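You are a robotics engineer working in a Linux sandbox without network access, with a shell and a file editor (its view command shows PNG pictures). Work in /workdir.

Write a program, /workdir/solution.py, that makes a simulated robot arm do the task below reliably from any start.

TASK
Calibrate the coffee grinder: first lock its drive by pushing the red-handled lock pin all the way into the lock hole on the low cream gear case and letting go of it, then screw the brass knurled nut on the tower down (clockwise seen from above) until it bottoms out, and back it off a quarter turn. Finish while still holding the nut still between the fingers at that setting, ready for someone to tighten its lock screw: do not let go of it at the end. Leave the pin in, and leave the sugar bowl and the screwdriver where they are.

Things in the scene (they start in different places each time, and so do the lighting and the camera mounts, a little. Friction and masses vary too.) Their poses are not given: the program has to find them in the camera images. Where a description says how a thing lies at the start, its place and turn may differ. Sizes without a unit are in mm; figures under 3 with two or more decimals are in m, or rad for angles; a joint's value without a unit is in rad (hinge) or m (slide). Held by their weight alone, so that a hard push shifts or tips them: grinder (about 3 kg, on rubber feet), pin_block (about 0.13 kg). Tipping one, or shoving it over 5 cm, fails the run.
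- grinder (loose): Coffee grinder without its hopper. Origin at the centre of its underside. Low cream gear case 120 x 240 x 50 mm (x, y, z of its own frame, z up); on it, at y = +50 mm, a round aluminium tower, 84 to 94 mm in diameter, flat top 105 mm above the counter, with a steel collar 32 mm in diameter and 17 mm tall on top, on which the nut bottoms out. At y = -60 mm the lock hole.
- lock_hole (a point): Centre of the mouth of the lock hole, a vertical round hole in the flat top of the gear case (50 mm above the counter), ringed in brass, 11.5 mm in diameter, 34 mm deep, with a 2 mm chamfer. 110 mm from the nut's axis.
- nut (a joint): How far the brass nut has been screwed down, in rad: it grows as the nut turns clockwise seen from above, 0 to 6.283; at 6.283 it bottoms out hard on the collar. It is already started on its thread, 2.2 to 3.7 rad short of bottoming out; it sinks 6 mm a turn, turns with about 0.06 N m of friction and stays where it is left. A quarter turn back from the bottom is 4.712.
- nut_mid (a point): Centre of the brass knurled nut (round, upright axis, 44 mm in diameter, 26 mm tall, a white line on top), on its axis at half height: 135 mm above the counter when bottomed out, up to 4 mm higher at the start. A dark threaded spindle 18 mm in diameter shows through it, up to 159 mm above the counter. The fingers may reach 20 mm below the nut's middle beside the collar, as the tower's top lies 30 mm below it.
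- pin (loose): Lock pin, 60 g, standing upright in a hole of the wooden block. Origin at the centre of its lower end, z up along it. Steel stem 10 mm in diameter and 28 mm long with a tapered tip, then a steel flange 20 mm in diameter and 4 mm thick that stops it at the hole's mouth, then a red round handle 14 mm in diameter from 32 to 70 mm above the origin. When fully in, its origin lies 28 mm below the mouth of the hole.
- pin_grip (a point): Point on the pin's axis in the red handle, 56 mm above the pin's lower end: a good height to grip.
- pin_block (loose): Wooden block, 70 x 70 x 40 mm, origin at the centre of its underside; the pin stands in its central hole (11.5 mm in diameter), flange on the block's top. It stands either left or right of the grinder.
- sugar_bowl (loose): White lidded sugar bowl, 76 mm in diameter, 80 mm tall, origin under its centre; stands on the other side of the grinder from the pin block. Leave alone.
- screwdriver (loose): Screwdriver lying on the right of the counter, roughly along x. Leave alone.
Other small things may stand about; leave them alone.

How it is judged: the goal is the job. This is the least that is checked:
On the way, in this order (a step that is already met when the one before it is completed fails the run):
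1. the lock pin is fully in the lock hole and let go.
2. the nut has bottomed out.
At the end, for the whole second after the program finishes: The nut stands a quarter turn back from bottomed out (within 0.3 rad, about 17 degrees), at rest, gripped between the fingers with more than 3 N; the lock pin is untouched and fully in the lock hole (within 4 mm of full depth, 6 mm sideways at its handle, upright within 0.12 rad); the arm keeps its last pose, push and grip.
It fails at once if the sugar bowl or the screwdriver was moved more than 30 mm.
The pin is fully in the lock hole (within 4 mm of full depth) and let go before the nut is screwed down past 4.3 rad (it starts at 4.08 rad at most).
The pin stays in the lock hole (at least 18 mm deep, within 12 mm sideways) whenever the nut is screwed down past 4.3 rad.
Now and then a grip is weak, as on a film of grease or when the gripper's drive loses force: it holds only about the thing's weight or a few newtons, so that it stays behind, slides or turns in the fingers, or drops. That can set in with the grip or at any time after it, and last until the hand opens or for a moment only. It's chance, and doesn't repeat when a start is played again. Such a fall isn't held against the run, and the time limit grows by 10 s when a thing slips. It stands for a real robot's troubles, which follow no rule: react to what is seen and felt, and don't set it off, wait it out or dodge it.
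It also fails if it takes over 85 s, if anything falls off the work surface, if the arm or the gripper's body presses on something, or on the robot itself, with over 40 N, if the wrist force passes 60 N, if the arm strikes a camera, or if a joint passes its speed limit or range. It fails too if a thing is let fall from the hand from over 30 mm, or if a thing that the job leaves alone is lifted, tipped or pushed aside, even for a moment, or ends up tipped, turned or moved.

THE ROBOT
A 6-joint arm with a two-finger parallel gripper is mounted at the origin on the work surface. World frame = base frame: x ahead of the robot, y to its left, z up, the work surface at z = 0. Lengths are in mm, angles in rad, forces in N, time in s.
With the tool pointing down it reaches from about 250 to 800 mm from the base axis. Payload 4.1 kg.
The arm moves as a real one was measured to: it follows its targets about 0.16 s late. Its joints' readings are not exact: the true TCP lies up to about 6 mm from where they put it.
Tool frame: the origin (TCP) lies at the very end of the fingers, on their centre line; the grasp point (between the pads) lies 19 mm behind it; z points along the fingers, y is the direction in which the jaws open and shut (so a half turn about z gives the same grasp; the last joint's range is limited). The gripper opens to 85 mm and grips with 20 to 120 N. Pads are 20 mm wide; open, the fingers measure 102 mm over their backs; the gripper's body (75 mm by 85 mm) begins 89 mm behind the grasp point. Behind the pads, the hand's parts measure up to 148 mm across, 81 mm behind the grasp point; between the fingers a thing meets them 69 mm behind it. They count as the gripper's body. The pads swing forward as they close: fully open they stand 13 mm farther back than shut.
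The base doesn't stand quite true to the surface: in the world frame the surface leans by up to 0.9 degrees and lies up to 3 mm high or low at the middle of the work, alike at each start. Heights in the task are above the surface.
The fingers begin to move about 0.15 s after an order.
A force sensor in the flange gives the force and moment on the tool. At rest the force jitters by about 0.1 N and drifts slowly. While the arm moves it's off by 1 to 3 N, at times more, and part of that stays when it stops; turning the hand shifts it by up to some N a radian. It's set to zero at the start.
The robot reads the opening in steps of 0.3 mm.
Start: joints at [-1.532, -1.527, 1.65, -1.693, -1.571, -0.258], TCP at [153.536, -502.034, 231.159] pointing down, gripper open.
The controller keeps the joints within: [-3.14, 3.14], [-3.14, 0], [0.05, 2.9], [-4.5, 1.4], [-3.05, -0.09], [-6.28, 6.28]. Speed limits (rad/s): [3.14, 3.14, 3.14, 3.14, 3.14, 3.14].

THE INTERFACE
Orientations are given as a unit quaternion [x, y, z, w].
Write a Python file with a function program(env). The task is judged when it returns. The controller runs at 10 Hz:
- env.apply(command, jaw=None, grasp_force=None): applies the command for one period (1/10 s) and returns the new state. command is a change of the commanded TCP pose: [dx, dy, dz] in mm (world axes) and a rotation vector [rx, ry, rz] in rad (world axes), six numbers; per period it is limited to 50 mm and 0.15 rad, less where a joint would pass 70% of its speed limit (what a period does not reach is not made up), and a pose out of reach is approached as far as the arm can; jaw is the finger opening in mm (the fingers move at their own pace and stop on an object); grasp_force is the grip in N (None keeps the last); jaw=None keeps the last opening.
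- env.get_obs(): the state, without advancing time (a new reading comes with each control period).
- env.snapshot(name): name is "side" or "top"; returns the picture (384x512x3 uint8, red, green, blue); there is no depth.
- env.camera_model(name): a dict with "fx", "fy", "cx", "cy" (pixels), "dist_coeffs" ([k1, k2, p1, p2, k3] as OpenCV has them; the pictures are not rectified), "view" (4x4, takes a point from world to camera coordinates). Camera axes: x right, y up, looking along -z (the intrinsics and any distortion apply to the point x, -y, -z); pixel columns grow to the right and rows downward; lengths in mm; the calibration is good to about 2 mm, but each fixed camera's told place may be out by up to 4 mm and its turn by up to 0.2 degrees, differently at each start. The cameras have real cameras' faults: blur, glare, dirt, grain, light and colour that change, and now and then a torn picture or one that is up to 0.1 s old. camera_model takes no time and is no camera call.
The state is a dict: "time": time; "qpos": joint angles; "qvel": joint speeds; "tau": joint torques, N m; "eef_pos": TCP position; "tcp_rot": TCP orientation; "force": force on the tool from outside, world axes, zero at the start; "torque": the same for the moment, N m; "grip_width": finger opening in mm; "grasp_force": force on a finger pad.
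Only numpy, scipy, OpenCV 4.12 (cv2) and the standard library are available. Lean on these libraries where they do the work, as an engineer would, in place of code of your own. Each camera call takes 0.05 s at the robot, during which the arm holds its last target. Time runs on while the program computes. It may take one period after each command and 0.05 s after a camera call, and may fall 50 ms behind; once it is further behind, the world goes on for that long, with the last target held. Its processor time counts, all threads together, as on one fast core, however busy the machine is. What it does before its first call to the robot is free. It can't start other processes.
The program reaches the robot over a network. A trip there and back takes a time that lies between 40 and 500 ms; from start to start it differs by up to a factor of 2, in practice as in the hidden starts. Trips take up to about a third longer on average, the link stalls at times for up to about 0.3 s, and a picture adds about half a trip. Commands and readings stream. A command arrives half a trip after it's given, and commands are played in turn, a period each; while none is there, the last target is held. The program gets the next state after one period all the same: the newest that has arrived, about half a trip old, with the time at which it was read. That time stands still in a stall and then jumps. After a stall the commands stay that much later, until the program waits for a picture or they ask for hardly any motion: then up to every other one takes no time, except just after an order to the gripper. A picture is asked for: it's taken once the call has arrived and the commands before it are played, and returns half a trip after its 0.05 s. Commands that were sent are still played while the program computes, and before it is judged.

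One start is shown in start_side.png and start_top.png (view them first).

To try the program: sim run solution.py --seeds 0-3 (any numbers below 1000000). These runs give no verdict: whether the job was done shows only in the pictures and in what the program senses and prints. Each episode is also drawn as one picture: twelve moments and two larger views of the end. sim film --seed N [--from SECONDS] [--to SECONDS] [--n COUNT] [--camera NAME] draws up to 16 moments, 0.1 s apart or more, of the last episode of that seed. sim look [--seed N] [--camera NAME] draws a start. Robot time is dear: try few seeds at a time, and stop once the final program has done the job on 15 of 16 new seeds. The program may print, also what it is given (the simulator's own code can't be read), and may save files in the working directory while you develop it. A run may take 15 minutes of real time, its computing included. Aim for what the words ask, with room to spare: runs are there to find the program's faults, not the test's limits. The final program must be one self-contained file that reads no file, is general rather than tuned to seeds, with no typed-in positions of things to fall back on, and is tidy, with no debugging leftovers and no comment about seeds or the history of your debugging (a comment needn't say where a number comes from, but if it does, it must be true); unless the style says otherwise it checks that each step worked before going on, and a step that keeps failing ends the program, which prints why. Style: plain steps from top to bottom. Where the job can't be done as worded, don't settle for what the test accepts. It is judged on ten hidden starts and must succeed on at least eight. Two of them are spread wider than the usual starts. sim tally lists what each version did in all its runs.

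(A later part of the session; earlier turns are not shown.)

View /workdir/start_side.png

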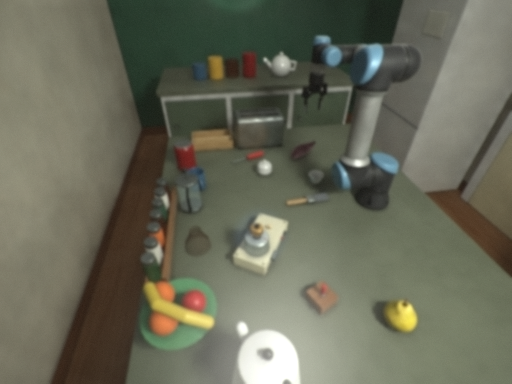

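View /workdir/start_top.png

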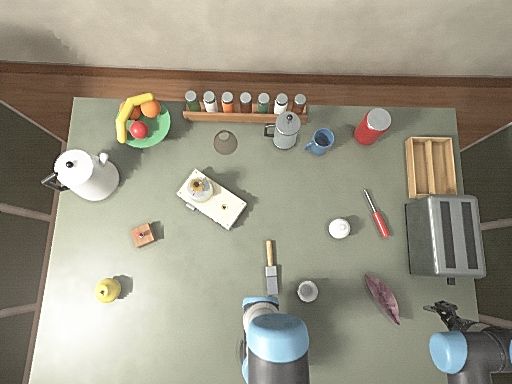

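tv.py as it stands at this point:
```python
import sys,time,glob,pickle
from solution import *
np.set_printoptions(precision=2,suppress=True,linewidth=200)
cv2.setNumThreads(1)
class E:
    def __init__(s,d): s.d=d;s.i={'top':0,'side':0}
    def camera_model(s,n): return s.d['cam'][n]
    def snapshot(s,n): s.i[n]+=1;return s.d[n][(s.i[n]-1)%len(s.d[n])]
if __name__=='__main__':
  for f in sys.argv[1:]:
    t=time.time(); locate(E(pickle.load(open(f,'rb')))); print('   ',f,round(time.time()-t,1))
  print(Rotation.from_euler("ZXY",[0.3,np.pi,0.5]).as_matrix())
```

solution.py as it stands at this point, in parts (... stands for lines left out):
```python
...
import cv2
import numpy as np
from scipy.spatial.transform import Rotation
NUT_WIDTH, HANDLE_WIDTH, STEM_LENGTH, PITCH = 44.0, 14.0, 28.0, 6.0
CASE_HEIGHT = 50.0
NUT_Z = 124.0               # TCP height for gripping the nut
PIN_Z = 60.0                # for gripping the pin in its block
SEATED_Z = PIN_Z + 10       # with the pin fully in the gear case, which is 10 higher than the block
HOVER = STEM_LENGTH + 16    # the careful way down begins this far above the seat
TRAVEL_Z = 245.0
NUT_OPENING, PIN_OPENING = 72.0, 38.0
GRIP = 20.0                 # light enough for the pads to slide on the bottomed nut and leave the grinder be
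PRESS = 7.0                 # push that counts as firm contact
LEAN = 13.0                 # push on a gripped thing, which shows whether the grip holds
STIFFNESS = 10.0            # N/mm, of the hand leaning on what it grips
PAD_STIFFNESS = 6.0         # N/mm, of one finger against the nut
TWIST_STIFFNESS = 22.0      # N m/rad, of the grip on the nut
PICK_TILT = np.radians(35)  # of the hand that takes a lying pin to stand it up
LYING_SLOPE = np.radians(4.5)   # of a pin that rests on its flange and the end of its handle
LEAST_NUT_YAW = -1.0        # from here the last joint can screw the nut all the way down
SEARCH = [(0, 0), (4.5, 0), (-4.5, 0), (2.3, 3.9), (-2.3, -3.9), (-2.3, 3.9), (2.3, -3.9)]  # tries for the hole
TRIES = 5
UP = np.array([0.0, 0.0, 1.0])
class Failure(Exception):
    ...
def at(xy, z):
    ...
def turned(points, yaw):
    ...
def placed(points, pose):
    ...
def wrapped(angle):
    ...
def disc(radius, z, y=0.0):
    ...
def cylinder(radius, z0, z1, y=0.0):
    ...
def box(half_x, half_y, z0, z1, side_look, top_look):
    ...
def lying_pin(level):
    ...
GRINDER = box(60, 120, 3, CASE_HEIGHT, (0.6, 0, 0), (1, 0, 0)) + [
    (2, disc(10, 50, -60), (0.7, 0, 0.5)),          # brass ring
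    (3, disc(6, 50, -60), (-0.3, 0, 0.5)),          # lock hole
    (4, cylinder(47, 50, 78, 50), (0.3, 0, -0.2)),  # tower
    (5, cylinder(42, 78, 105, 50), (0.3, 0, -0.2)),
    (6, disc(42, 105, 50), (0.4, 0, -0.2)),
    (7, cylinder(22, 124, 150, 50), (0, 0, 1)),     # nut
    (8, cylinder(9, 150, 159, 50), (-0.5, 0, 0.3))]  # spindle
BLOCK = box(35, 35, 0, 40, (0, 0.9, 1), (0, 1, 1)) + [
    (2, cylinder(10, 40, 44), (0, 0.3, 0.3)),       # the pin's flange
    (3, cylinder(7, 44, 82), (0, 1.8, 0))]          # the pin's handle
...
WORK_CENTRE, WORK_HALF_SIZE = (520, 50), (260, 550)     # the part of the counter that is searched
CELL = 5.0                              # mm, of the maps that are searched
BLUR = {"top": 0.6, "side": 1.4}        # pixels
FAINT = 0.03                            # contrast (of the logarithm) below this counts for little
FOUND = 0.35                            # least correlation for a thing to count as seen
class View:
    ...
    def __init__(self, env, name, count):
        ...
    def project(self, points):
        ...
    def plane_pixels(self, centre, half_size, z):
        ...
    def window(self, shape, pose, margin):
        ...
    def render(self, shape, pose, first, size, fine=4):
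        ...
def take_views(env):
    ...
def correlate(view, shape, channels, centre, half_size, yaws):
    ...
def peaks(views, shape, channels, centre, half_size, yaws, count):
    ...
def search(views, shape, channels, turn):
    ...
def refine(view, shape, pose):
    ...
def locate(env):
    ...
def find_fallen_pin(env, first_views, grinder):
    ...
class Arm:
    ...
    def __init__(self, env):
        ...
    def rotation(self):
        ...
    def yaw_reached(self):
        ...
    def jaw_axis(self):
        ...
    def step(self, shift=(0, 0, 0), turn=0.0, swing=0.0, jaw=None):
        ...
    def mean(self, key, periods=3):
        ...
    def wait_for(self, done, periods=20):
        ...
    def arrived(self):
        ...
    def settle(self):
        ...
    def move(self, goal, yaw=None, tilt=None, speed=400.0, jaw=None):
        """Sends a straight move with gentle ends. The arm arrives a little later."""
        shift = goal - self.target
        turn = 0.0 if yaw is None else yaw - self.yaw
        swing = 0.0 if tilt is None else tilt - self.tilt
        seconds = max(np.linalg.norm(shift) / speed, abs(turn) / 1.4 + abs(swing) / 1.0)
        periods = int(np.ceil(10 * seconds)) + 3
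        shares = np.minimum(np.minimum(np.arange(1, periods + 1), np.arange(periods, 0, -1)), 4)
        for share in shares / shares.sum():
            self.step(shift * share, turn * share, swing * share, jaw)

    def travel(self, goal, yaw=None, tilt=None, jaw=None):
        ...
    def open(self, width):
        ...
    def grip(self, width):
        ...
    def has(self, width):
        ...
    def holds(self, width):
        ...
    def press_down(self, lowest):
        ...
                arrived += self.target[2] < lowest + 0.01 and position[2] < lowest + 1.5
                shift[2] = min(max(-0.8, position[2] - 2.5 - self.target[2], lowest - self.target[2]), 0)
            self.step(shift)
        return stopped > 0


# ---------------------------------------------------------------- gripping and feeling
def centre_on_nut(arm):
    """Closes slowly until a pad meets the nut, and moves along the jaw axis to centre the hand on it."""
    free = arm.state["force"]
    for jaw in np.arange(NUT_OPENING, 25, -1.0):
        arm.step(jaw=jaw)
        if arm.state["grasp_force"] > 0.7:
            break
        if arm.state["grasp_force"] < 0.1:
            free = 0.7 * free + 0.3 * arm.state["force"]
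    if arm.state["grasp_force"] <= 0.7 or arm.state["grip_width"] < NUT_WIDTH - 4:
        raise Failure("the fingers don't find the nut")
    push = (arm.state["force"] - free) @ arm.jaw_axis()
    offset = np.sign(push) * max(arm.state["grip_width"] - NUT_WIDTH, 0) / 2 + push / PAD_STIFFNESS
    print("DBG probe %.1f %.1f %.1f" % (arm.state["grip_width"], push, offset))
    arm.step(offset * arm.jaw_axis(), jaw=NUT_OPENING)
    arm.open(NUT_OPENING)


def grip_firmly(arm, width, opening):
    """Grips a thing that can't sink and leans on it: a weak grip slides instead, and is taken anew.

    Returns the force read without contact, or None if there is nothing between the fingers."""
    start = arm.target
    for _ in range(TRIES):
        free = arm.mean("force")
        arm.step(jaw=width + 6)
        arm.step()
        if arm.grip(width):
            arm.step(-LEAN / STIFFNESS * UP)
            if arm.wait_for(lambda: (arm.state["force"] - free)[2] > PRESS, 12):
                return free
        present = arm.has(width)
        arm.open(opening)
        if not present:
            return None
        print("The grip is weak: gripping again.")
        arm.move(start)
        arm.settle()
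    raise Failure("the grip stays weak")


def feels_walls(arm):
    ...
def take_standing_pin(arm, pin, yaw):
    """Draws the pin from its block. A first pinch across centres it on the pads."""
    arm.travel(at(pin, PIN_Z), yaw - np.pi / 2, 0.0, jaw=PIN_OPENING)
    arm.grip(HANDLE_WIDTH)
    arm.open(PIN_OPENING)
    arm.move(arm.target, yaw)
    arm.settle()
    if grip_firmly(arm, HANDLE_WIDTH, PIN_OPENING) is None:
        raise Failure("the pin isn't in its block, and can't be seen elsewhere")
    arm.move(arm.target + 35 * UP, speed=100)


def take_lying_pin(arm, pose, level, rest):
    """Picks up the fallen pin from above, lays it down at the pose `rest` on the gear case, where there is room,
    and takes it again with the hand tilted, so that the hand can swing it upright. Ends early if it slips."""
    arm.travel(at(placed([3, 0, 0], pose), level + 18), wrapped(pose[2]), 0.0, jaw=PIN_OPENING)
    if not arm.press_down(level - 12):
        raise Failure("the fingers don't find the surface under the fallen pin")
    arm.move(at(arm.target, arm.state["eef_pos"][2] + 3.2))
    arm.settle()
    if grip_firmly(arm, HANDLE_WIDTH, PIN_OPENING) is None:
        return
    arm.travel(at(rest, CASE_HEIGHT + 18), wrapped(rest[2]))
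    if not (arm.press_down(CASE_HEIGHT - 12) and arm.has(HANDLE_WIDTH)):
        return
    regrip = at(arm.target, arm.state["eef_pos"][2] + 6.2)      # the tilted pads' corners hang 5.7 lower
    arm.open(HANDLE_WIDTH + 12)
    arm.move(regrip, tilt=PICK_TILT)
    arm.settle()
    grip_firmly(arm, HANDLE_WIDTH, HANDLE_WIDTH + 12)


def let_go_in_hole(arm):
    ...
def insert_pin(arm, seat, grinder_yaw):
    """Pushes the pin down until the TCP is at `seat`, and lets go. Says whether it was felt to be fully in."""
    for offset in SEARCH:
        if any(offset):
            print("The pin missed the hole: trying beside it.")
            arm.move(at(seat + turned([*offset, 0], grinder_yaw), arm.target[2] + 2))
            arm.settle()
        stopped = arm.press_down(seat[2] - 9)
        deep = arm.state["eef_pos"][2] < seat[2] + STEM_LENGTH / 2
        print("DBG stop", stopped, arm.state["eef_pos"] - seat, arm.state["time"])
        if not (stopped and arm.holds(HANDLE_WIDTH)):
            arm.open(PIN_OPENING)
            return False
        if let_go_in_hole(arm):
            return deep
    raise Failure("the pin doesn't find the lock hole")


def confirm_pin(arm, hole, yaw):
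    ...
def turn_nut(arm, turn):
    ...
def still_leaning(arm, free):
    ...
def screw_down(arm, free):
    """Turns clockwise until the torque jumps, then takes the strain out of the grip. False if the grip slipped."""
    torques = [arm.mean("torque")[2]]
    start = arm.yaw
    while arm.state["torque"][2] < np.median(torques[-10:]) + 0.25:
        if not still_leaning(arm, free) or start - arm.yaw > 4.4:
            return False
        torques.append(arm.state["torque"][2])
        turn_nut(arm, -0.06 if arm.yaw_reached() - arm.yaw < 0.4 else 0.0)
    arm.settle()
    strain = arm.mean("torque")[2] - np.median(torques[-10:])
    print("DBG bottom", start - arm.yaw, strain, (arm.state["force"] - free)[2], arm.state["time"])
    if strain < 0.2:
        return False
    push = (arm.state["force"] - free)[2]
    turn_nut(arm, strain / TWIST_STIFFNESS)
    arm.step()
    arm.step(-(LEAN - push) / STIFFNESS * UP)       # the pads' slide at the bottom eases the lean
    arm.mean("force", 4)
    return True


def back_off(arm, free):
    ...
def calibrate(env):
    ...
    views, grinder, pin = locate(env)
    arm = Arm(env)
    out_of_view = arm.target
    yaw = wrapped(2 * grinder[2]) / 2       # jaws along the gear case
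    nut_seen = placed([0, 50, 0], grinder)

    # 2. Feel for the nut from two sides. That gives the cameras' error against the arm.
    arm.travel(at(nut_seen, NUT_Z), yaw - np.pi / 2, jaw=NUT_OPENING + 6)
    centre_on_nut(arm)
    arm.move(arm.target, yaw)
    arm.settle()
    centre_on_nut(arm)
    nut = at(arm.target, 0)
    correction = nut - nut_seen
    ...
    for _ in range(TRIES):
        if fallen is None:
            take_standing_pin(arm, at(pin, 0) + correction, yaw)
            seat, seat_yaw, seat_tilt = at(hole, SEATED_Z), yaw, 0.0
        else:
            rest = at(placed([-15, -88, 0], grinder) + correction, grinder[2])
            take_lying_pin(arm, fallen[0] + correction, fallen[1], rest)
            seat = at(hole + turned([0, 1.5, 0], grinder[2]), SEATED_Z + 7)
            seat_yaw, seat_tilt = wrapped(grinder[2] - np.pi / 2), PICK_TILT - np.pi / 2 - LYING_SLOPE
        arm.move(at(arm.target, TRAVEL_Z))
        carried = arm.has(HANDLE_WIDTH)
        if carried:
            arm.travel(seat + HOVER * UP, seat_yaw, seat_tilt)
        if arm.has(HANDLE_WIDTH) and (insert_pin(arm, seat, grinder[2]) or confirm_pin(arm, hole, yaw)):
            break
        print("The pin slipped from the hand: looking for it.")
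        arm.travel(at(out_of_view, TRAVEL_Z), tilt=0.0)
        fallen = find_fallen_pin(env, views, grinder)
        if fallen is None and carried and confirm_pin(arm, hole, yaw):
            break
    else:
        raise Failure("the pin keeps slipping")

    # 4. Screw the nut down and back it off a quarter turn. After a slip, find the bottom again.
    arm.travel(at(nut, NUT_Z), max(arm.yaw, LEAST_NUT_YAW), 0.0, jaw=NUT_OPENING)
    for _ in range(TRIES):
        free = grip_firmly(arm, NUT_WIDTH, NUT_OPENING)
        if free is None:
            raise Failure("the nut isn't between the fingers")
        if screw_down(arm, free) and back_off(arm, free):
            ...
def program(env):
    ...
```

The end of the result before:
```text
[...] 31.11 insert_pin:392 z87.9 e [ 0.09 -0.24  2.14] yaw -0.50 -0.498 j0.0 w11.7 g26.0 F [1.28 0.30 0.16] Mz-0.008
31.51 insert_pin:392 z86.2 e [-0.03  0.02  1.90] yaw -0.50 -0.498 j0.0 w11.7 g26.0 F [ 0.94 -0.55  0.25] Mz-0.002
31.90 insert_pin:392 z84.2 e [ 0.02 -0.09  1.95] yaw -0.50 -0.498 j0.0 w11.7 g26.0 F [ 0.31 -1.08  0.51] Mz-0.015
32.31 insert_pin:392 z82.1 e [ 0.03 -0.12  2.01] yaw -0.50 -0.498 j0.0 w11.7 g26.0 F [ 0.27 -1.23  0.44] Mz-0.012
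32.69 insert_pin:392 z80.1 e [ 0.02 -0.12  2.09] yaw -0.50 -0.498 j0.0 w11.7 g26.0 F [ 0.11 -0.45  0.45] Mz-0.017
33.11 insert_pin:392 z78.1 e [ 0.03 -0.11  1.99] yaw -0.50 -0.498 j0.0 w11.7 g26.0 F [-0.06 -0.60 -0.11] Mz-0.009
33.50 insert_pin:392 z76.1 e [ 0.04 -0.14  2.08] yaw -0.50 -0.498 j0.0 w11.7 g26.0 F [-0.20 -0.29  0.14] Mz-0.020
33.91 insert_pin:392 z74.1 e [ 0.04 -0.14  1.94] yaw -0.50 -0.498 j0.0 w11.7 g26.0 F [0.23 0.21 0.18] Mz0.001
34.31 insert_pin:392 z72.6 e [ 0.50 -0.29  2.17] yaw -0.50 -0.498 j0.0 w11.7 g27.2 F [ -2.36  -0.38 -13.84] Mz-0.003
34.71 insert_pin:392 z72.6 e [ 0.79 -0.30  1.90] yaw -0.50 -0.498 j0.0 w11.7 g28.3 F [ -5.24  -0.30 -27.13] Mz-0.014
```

```bash
cd /workdir; cp solution.py solution_dbg.txt; python3 - <<'E'
import re
s=open('solution.py').read()
def rep(a,b):
    global s
    assert s.count(a)==1,a
    s=s.replace(a,b)
s=re.sub(r'.*print\("DBG.*\n','',s)
a=s.index("def centre_on_nut");b=s.index("def grip_firmly")
s=s[:a]+'''def centre_on_nut(arm):
    """Closes slowly until a pad meets the nut, and moves along the jaw axis to centre the hand on it."""
    for _ in range(2):
        free = arm.state["force"]
        for jaw in np.arange(NUT_OPENING, NUT_WIDTH - 16, -1.0):
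            arm.step(jaw=jaw)
            pad, gap = arm.state["grasp_force"], arm.state["grip_width"] - NUT_WIDTH
            if pad < 0.1:
                free = 0.7 * free + 0.3 * arm.state["force"]
            if pad > 0.7 and gap > -4:
                push = (arm.state["force"] - free) @ arm.jaw_axis()
                offset = np.sign(push) * max(gap, 0) / 2 + push / PAD_STIFFNESS
                arm.step(offset * arm.jaw_axis(), jaw=NUT_OPENING)
                arm.open(NUT_OPENING)
                return
        arm.open(NUT_OPENING)
    raise Failure("the fingers don't find the nut")


'''+s[b:]
rep('''    if not (arm.press_down(CASE_HEIGHT - 12) and arm.has(HANDLE_WIDTH)):
        return
''','''    laid_down = arm.press_down(CASE_HEIGHT - 12)
    if not arm.has(HANDLE_WIDTH):
        return
    if not laid_down:
        raise Failure("the pin doesn't come to rest on the gear case")
''')
rep("jaw=NUT_OPENING + 6)","jaw=NUT_OPENING + 8)")
rep("yaw - np.pi / 2, 0.0, jaw=PIN_OPENING)","yaw - np.pi / 2, 0.0, jaw=PIN_OPENING + 6)")
rep('''        raise Failure("the pin keeps slipping")
''','''        raise Failure("the pin keeps slipping")
    print("The pin is in the lock hole.")
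''')
rep('''    push = (arm.state["force"] - free)[2]
    turn_nut''','''    print(f"The nut is at the bottom: {strain:.2f} N m after {start - arm.yaw:.2f} rad.")
    push = (arm.state["force"] - free)[2]
    turn_nut''')
rep('''    print("The pin is in the lock hole.")''','''    print("The pin is in the lock hole.")''')
rep('''            if pad < 0.1:''','''            if pad < 0.1:''')
rep('''        if not (stopped and arm.holds(HANDLE_WIDTH)):
''','''        if not (stopped and arm.holds(HANDLE_WIDTH)):
            print("The pin slid in the fingers.")
''')
rep('''            seat = at(hole + turned([0, 1.5, 0], grinder[2]), SEATED_Z + 7)
''','''            # Held this way, the pin is a little off the TCP and gripped higher up.
            seat = at(hole + turned([0, 1.5, 0], grinder[2]), SEATED_Z + 7)
''')
open('solution.py','w').write(s)
E
grep -n DBG solution.py; awk 'length>120' solution.py; wc -l solution.py; sim run solution.py --seeds 100-107 | grep -v printed
```

```text
646 solution.py
seed 100: ran (54.18 s, 1.51 s of it while the program computed)
  peaks (forces smoothed over 0.04 s; joint_speed as a share of its limit): {'wrist_N': 24.3, 'joint_speed': 0.5}
    The pin is in the lock hole.
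    The nut is at the bottom: 1.03 N m after 2.52 rad.
    Done: the pin is in, and the nut is held a quarter turn back from the bottom.
seed 101: ran (57.62 s, 1.29 s of it while the program computed)
  peaks (forces smoothed over 0.04 s; joint_speed as a share of its limit): {'wrist_N': 28.97, 'joint_speed': 0.57}
    The pin is in the lock hole.
    The nut is at the bottom: 0.77 N m after 3.54 rad.
    Done: the pin is in, and the nut is held a quarter turn back from the bottom.
seed 102: ran (56.2 s, 1.49 s of it while the program computed)
  peaks (forces smoothed over 0.04 s; joint_speed as a share of its limit): {'wrist_N': 40.06, 'joint_speed': 0.5}
    The pin is in the lock hole.
    The nut is at the bottom: 0.81 N m after 3.00 rad.
    Done: the pin is in, and the nut is held a quarter turn back from the bottom.
seed 103: ran (57.97 s, 1.07 s of it while the program computed)
  peaks (forces smoothed over 0.04 s; joint_speed as a share of its limit): {'wrist_N': 34.09, 'joint_speed': 0.64}
    The grip is weak: gripping again.
    The pin is in the lock hole.
    The nut is at the bottom: 0.91 N m after 2.76 rad.
    Done: the pin is in, and the nut is held a quarter turn back from the bottom.
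seed 104: ran (52.76 s, 0.94 s of it while the program computed)
  peaks (forces smoothed over 0.04 s; joint_speed as a share of its limit): {'wrist_N': 31.53, 'joint_speed': 0.43}
    The pin is in the lock hole.
    The nut is at the bottom: 0.93 N m after 3.36 rad.
    Done: the pin is in, and the nut is held a quarter turn back from the bottom.
seed 105: ran (55.8 s, 0.71 s of it while the program computed)
  peaks (forces smoothed over 0.04 s; joint_speed as a share of its limit): {'wrist_N': 20.13, 'joint_speed': 0.41}
    The pin is in the lock hole.
    The nut is at the bottom: 0.99 N m after 3.36 rad.
    Done: the pin is in, and the nut is held a quarter turn back from the bottom.
seed 106: ran (53.45 s, 1.24 s of it while the program computed)
  peaks (forces smoothed over 0.04 s; joint_speed as a share of its limit): {'wrist_N': 22.82, 'joint_speed': 0.57}
    The pin is in the lock hole.
    The nut is at the bottom: 0.97 N m after 2.52 rad.
    Done: the pin is in, and the nut is held a quarter turn back from the bottom.
seed 107: ran (57.39 s, 1.52 s of it while the program computed)
  peaks (forces smoothed over 0.04 s; joint_speed as a share of its limit): {'wrist_N': 22.64, 'joint_speed': 0.41}
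    The pin is in the lock hole.
    The nut is at the bottom: 1.04 N m after 3.24 rad.
    Done: the pin is in, and the nut is held a quarter turn back from the bottom.
seed 100 drawn, picture: /workdir/pics/film_43_100.png
seed 101 drawn, picture: /workdir/pics/film_43_101.png
seed 102 drawn, picture: /workdir/pics/film_43_102.png
seed 103 drawn, picture: /workdir/pics/film_43_103.png
seed 104 drawn, picture: /workdir/pics/film_43_104.png
seed 105 drawn, picture: /workdir/pics/film_43_105.png
seed 106 drawn, picture: /workdir/pics/film_43_106.png
seed 107 drawn, picture: /workdir/pics/film_43_107.png
8 run
```

```bash
cd /workdir; python3 - <<'E'
import pickle,glob,numpy as np,cv2
for f in sorted(glob.glob('runs/*')):
    L=pickle.load(open(f,'rb'))['log']
    v=np.abs([s['qvel'] for s in L])/3.14;i,j=np.unravel_index(v.argmax(),v.shape)
    d=(L[i+1]['eef_pos']-L[i-1]['eef_pos'])/max(L[i+1]['time']-L[i-1]['time'],.01)
    print(f[5:],v.max(0).round(2),j,L[i]['tag'],L[i]['eef_pos'].round(),d.round())
t=[cv2.imread(f'pics/film_43_{s}.png')[675:,:] for s in range(100,108)]
cv2.imwrite('m.png',np.vstack([np.hstack([np.hstack([x[130:370,100:480],x[130:370,790:1030]]) for x in t[i*2:i*2+2]]) for i in range(4)]))
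E
```

View /workdir/m.png

```text
r169853_12940.pkl [0.31 0.2  0.21 0.22 0.01 0.52] 5 program:327 [576. 318. 210.] [-52. 204.   0.]
r173376_13685.pkl [0.3  0.15 0.17 0.24 0.01 0.43] 5 calibrate:457 [ 379. -210.  256.] [238. 312. -27.]
r173456_13680.pkl [0.3  0.16 0.21 0.25 0.01 0.6 ] 5 take_pin:361 [542. 206. 230.] [-35. 335.   0.]
r173465_13682.pkl [0.33 0.21 0.2  0.25 0.01 0.41] 5 calibrate:459 [552. 240. 124.] [-0.  0. -0.]
r173682_13684.pkl [0.29 0.17 0.17 0.23 0.01 0.41] 5 take_pin:367 [ 593. -215.   60.] [-0. -0. -0.]
r175562_16492.pkl [0.35 0.18 0.2  0.27 0.01 0.41] 5 take_pin:374 [ 564. -141.   60.] [0. 0. 0.]
r175627_16494.pkl [0.28 0.19 0.21 0.25 0.01 0.51] 5 take_pin:368 [581. 231. 245.] [-59. 180.  -0.]
r175670_16493.pkl [0.29 0.19 0.21 0.25 0.01 0.58] 5 take_pin:368 [550. 329. 245.] [-113.  313.    0.]
r175803_16491.pkl [0.3  0.22 0.25 0.25 0.01 0.56] 5 take_pin:368 [494. 372. 245.] [-187.  212.   -0.]
r176006_17194.pkl [0.26 0.2  0.25 0.17 0.   0.1 ] 0 calibrate:476 [ 372. -331.  267.] [307. 243. -20.]
r176915_16994.pkl [0.29 0.18 0.19 0.26 0.01 0.41] 5 take_pin:374 [ 545. -272.   60.] [ 0. -0.  0.]
r176921_17145.pkl [0.32 0.2  0.2  0.28 0.01 0.45] 5 calibrate:476 [383. -75. 260.] [176. 324. -16.]
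r177244_17639.pkl [0.29 0.17 0.2  0.24 0.01 0.41] 5 calibrate:478 [597.  79. 124.] [0. 0. 0.]
r181791_22667.pkl [0.29 0.2  0.22 0.24 0.08 0.41] 5 calibrate:569 [598.  79. 124.] [ 0. -0.  0.]
r182726_22665.pkl [0.35 0.18 0.19 0.27 0.01 0.47] 5 take_stand:444 [516. 244. 245.] [ 65. 119.   0.]
r182761_22668.pkl [0.3  0.2  0.22 0.26 0.01 0.43] 5 calibrate:567 [ 370. -214.  245.] [233. 313.   0.]
r182916_22666.pkl [0.41 0.24 0.27 0.38 0.18 0.55] 5 take_stand:444 [589. 295. 245.] [-83. 267.  -0.]
r185172_26111.pkl [0.29 0.18 0.2  0.24 0.01 0.41] 5 calibrate:581 [597.  79. 124.] [-0.  0.  0.]
r185791_26110.pkl [0.31 0.17 0.2  0.27 0.01 0.56] 5 take_stand:451 [400. 275. 245.] [-167.  163.    0.]
r186829_26109.pkl [0.39 0.25 0.32 0.28 0.02 0.56] 5 take_stand:451 [350. -85. 245.] [166. 357.   1.]
r188163_28944.pkl [0.31 0.2  0.21 0.23 0.   0.56] 5 take_stand:451 [520. 326. 245.] [-114.  262.    0.]
r189570_28943.pkl [0.33 0.23 0.23 0.41 0.19 0.46] 5 take_stand:451 [426. 239. 245.] [-134.   44.    0.]
```

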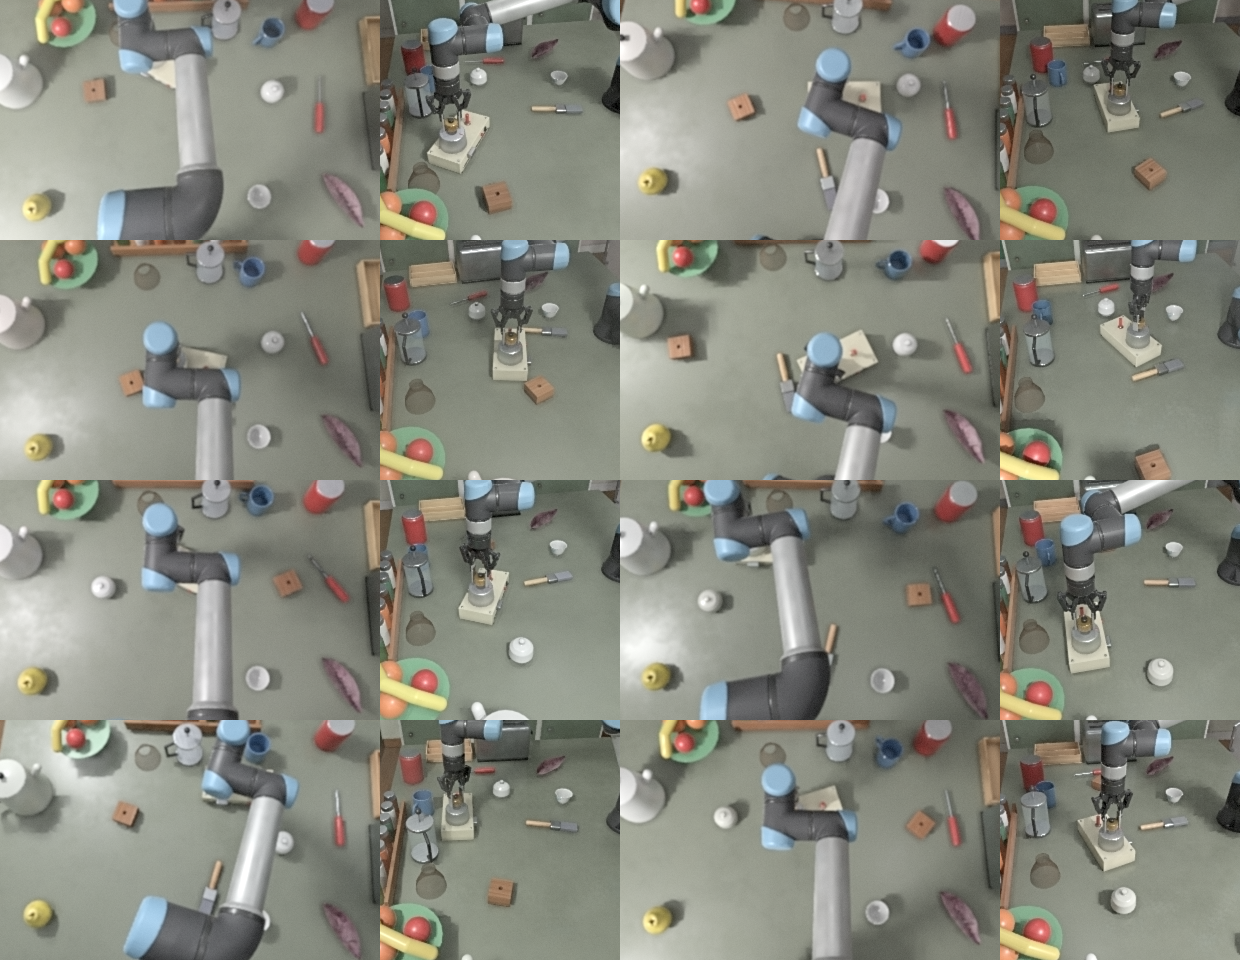

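```bash
cd /workdir; python3 - <<'E'
s=open('solution.py').read()
a='''        seconds = max(np.linalg.norm(shift) / speed, abs(turn) / 1.4 + abs(swing) / 1.0)
'''
assert a in s
s=s.replace(a,'''        base_turn = np.arctan2(goal[1], goal[0]) - np.arctan2(self.target[1], self.target[0])
        wrist_turn = max(abs(turn), abs(turn - base_turn))      # the last joint also undoes the base's turn
        seconds = max(np.linalg.norm(shift) / speed, wrist_turn / 1.4 + abs(swing) / 1.0)
''')
open('solution.py','w').write(s)
E
sim run solution.py --seeds 200-207 | grep -v -e printed -e drawn | sed 's/(forces.*limit)//'
```

```text
seed 200: ran (54.78 s, 1.19 s of it while the program computed)
  peaks : {'wrist_N': 26.13, 'joint_speed': 0.45}
    The pin is in the lock hole.
    The nut is at the bottom: 0.99 N m after 3.06 rad.
    Done: the pin is in, and the nut is held a quarter turn back from the bottom.
seed 201: ran (57.83 s, 1.24 s of it while the program computed)
  peaks : {'wrist_N': 19.79, 'joint_speed': 0.44}
    The pin is in the lock hole.
    The nut is at the bottom: 0.89 N m after 3.06 rad.
    Done: the pin is in, and the nut is held a quarter turn back from the bottom.
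seed 202: ran (57.68 s, 1.13 s of it while the program computed)
  peaks : {'wrist_N': 39.45, 'joint_speed': 0.45}
    The pin is in the lock hole.
    The nut is at the bottom: 0.90 N m after 3.48 rad.
    Done: the pin is in, and the nut is held a quarter turn back from the bottom.
seed 203: ran (58.03 s, 1.16 s of it while the program computed)
  peaks : {'wrist_N': 26.97, 'joint_speed': 0.44}
    The pin is in the lock hole.
    The nut is at the bottom: 0.78 N m after 3.48 rad.
    Done: the pin is in, and the nut is held a quarter turn back from the bottom.
seed 204: ran (56.21 s, 1.93 s of it while the program computed)
  peaks : {'wrist_N': 32.79, 'joint_speed': 0.44}
    The pin is in the lock hole.
    The nut is at the bottom: 0.97 N m after 3.96 rad.
    Done: the pin is in, and the nut is held a quarter turn back from the bottom.
seed 205: ran (55.13 s, 1.35 s of it while the program computed)
  peaks : {'wrist_N': 21.1, 'joint_speed': 0.43}
    The pin is in the lock hole.
    The nut is at the bottom: 0.90 N m after 3.30 rad.
    Done: the pin is in, and the nut is held a quarter turn back from the bottom.
seed 206: ran (52.47 s, 1.5 s of it while the program computed)
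  peaks : {'wrist_N': 21.25, 'joint_speed': 0.41}
    The pin is in the lock hole.
    The nut is at the bottom: 0.90 N m after 2.64 rad.
    Done: the pin is in, and the nut is held a quarter turn back from the bottom.
seed 207: ran (56.15 s, 0.89 s of it while the program computed)
  peaks : {'wrist_N': 28.02, 'joint_speed': 0.43}
    The pin is in the lock hole.
    The nut is at the bottom: 0.90 N m after 2.76 rad.
    Done: the pin is in, and the nut is held a quarter turn back from the bottom.
8 run
```

```bash
cd /workdir; sim run solution.py --seeds 208-215 | grep -v -e printed -e drawn | sed 's/(forces.*limit)//'; python3 - <<'E'
import cv2,glob,numpy as np
t=[cv2.imread(glob.glob(f'pics/film_*_{s}.png')[0])[675:,:] for s in range(200,216)]
cv2.imwrite('m.png',np.vstack([np.hstack([cv2.resize(x[130:370,790:1030],None,fx=1.8,fy=1.8,interpolation=2) for x in t[i*4:i*4+4]]) for i in range(4)]))
E
sim tally | tail -30
```

View /workdir/m.png

```text
seed 208: ran (55.43 s, 1.2 s of it while the program computed)
  peaks : {'wrist_N': 29.22, 'joint_speed': 0.45}
    The pin is in the lock hole.
    The nut is at the bottom: 0.95 N m after 2.58 rad.
    Done: the pin is in, and the nut is held a quarter turn back from the bottom.
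seed 209: ran (56.58 s, 1.2 s of it while the program computed)
  peaks : {'wrist_N': 26.31, 'joint_speed': 0.45}
    The pin is in the lock hole.
    The nut is at the bottom: 0.91 N m after 3.78 rad.
    Done: the pin is in, and the nut is held a quarter turn back from the bottom.
seed 210: ran (55.39 s, 1.62 s of it while the program computed)
  peaks : {'wrist_N': 33.78, 'joint_speed': 0.46}
    The pin is in the lock hole.
    The nut is at the bottom: 0.94 N m after 3.90 rad.
    Done: the pin is in, and the nut is held a quarter turn back from the bottom.
seed 211: ran (55.0 s, 1.22 s of it while the program computed)
  peaks : {'wrist_N': 32.2, 'joint_speed': 0.41}
    The pin is in the lock hole.
    The nut is at the bottom: 1.02 N m after 3.48 rad.
    Done: the pin is in, and the nut is held a quarter turn back from the bottom.
seed 212: ran (58.04 s, 1.76 s of it while the program computed)
  peaks : {'wrist_N': 26.13, 'joint_speed': 0.41}
    The pin is in the lock hole.
    The nut is at the bottom: 0.90 N m after 3.72 rad.
    Done: the pin is in, and the nut is held a quarter turn back from the bottom.
seed 213: ran (53.61 s, 1.43 s of it while the program computed)
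  peaks : {'wrist_N': 21.21, 'joint_speed': 0.45}
    The pin is in the lock hole.
    The nut is at the bottom: 1.05 N m after 3.36 rad.
    Done: the pin is in, and the nut is held a quarter turn back from the bottom.
seed 214: ran (56.18 s, 1.68 s of it while the program computed)
  peaks : {'wrist_N': 34.88, 'joint_speed': 0.41}
    The pin is in the lock hole.
    The nut is at the bottom: 0.78 N m after 3.24 rad.
    Done: the pin is in, and the nut is held a quarter turn back from the bottom.
seed 215: ran (56.73 s, 1.43 s of it while the program computed)
  peaks : {'wrist_N': 22.6, 'joint_speed': 0.41}
    The pin is in the lock hole.
    The nut is at the bottom: 0.95 N m after 3.24 rad.
    Done: the pin is in, and the nut is held a quarter turn back from the bottom.
8 run
versions 1-3: 13 runs
version 4, dev.py: 1 runs, on seeds 1; peak wrist force 17 N, highest fall 0 mm, largest shift of a thing to be left alone 0 mm
version 5, dev.py: 4 runs, on seeds 2-5; peak wrist force 34 N, highest fall 0 mm, largest shift of a thing to be left alone 3 mm
version 6, dev.py: 8 runs, on seeds 6-13; peak wrist force 38 N, highest fall 0 mm, largest shift of a thing to be left alone 8 mm
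version 7, d1.py: 2 runs, on seeds 12-13; peak wrist force 52 N, highest fall 127 mm, largest shift of a thing to be left alone 3 mm
version 8, d2.py: 1 runs, on seeds 14; peak wrist force 26 N, highest fall 0 mm, largest shift of a thing to be left alone 0 mm
version 9, d3.py: 1 runs, on seeds 15; peak wrist force 30 N, highest fall 0 mm, largest shift of a thing to be left alone 3 mm
version 10, d1.py: 1 runs, on seeds 13; peak wrist force 11 N, highest fall 125 mm, largest shift of a thing to be left alone 3 mm
version 11, d3.py: 1 runs, on seeds 17; peak wrist force 20 N, highest fall 25 mm, largest shift of a thing to be left alone 1 mm
version 12, d2.py: 1 runs, on seeds 16; peak wrist force 24 N, highest fall 8 mm, largest shift of a thing to be left alone 0 mm
version 13, d1.py: 2 runs, on seeds 18-19; peak wrist force 36 N, highest fall 139 mm, largest shift of a thing to be left alone 4 mm
version 14, solution.py: 8 runs, on seeds 100-107; peak wrist force 40 N, highest fall 0 mm, largest shift of a thing to be left alone 6 mm
version 15, solution.py as it stands: 16 runs, on seeds 200-215; peak wrist force 40 N, highest fall 0 mm, largest shift of a thing to be left alone 4 mm
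```

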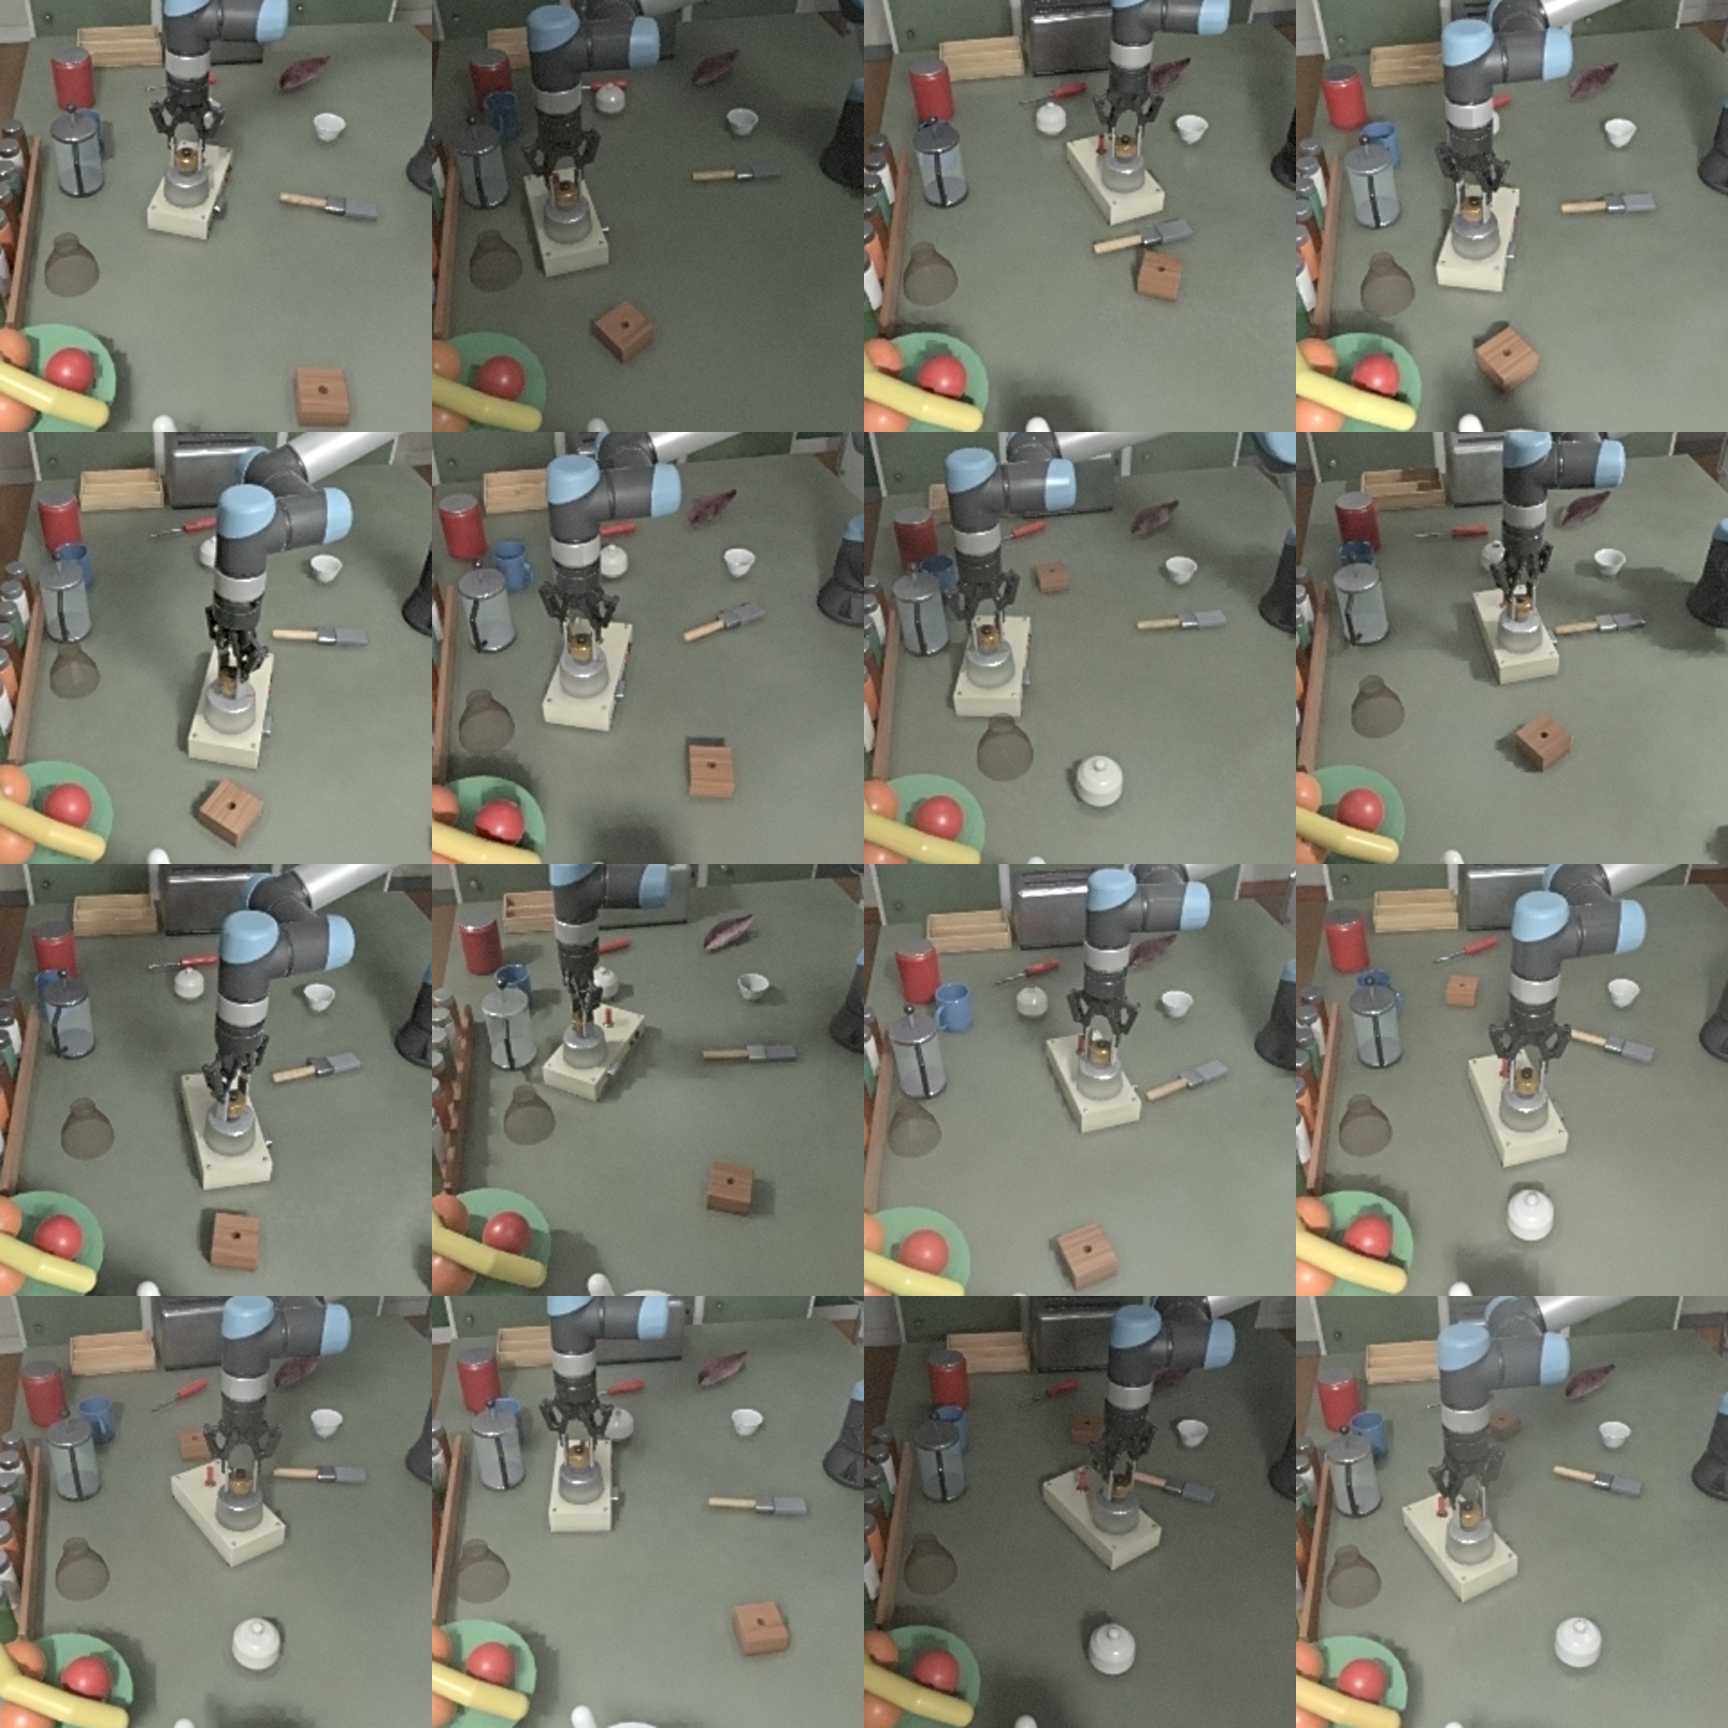

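```bash
cd /workdir; python3 - <<'E'
import pickle,numpy as np,cv2
from solution import *
from tv import E
for f in ('r185172_26111','r188163_28944','r189570_28943','r186829_26109','r182916_22666'):
    d=pickle.load(open(f'runs/{f}.pkl','rb')); e=E(d)
    a=take_views(e); b=take_views(e)
    blk,_=search(a,BLOCK,[1,2],90); g,_=search(a,GRINDER,[0,2],360)
    sh=BLOCK if f=='r186829_26109' else BLOCK[:5]+[(2,disc(6,40),(0,0,0))]
    print(f,'block moved',(refine(b[0],sh,blk)-refine(a[0],BLOCK,blk))[:2].round(1),'grinder',(refine(b[0],GRINDER,g)-refine(a[0],GRINDER,g))[:2].round(1))
    if f=='r185172_26111': cv2.imwrite('m.png',cv2.resize(np.uint8(np.hstack([b[0].picture[...,::-1],np.clip(128+3*(b[0].picture-a[0].picture),0,255)])),None,fx=1.8,fy=1.8))
E
sed -n '/^def calibrate/,$p' solution.py; rm -f solution_dbg.txt d1.py d2.py d3.py dev.py exp.py o1 o2 o3
```

View /workdir/m.png

```text
r185172_26111 block moved [1.3 2.2] grinder [0.1 0.2]
r188163_28944 block moved [1.5 1.7] grinder [-0.1  0.3]
r189570_28943 block moved [-0.7 -3.8] grinder [-0.1 -0.1]
r186829_26109 block moved [ 0.2 -0.5] grinder [0.1 0.3]
r182916_22666 block moved [0.6 0.5] grinder [-0.   0.1]
def calibrate(env):
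    # 1. Find the grinder and the pin in the pictures.
    views, grinder, pin = locate(env)
    arm = Arm(env)
    out_of_view = arm.target
    yaw = wrapped(2 * grinder[2]) / 2       # jaws along the gear case
    nut_seen = placed([0, 50, 0], grinder)

    # 2. Feel for the nut from two sides. That gives the cameras' error against the arm.
    arm.travel(at(nut_seen, NUT_Z), yaw - np.pi / 2, jaw=NUT_OPENING + 8)
    centre_on_nut(arm)
    arm.move(arm.target, yaw)
    arm.settle()
    centre_on_nut(arm)
    nut = at(arm.target, 0)
    correction = nut - nut_seen
    hole = nut + turned([0, -110, 0], grinder[2])

    # 3. Put the pin in the lock hole. If it slips from the hand, look for it and take it from there.
    fallen = None
    for _ in range(TRIES):
        if fallen is None:
            take_standing_pin(arm, at(pin, 0) + correction, yaw)
            seat, seat_yaw, seat_tilt = at(hole, SEATED_Z), yaw, 0.0
        else:
            rest = at(placed([-15, -88, 0], grinder) + correction, grinder[2])
            take_lying_pin(arm, fallen[0] + correction, fallen[1], rest)
            # Held this way, the pin is a little off the TCP and gripped higher up.
            seat = at(hole + turned([0, 1.5, 0], grinder[2]), SEATED_Z + 7)
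            seat_yaw, seat_tilt = wrapped(grinder[2] - np.pi / 2), PICK_TILT - np.pi / 2 - LYING_SLOPE
        arm.move(at(arm.target, TRAVEL_Z))
        carried = arm.has(HANDLE_WIDTH)
        if carried:
            arm.travel(seat + HOVER * UP, seat_yaw, seat_tilt)
        if arm.has(HANDLE_WIDTH) and (insert_pin(arm, seat, grinder[2]) or confirm_pin(arm, hole, yaw)):
            break
        print("The pin slipped from the hand: looking for it.")
        arm.travel(at(out_of_view, TRAVEL_Z), tilt=0.0)
        fallen = find_fallen_pin(env, views, grinder)
        if fallen is None and carried and confirm_pin(arm, hole, yaw):
            break
    else:
        raise Failure("the pin keeps slipping")
    print("The pin is in the lock hole.")

    # 4. Screw the nut down and back it off a quarter turn. After a slip, find the bottom again.
    arm.travel(at(nut, NUT_Z), max(arm.yaw, LEAST_NUT_YAW), 0.0, jaw=NUT_OPENING)
    for _ in range(TRIES):
        free = grip_firmly(arm, NUT_WIDTH, NUT_OPENING)
        if free is None:
            raise Failure("the nut isn't between the fingers")
        if screw_down(arm, free) and back_off(arm, free):
            break
        print("The grip on the nut slipped: starting over.")
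        arm.open(NUT_OPENING)
        arm.move(at(nut, NUT_Z), max(arm.yaw, LEAST_NUT_YAW))
        arm.settle()
    else:
        raise Failure("the grip on the nut keeps slipping")

    # 5. Stop leaning on the nut, and keep holding it.
    arm.step((arm.state["force"] - free)[2] / STIFFNESS * UP)
    for _ in range(TRIES):
        arm.mean("force", 6)
        if arm.holds(NUT_WIDTH):
            return
        arm.open(NUT_OPENING)
        arm.grip(NUT_WIDTH)
    raise Failure("the nut can't be held")


def program(env):
    try:
        calibrate(env)
        print("Done: the pin is in, and the nut is held a quarter turn back from the bottom.")
    except Failure as reason:
        print(f"Stopped: {reason}.")
```

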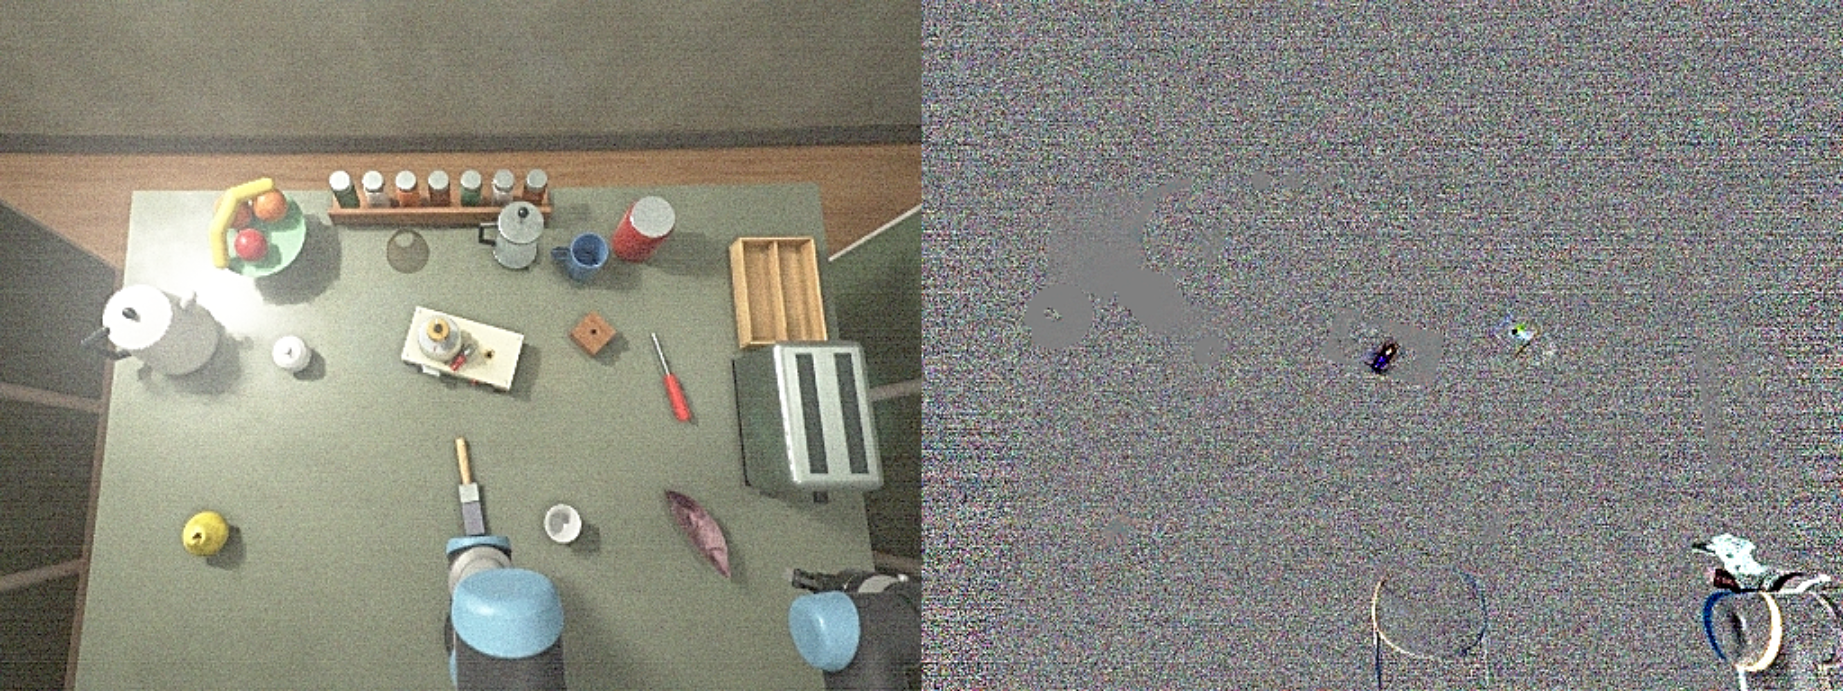

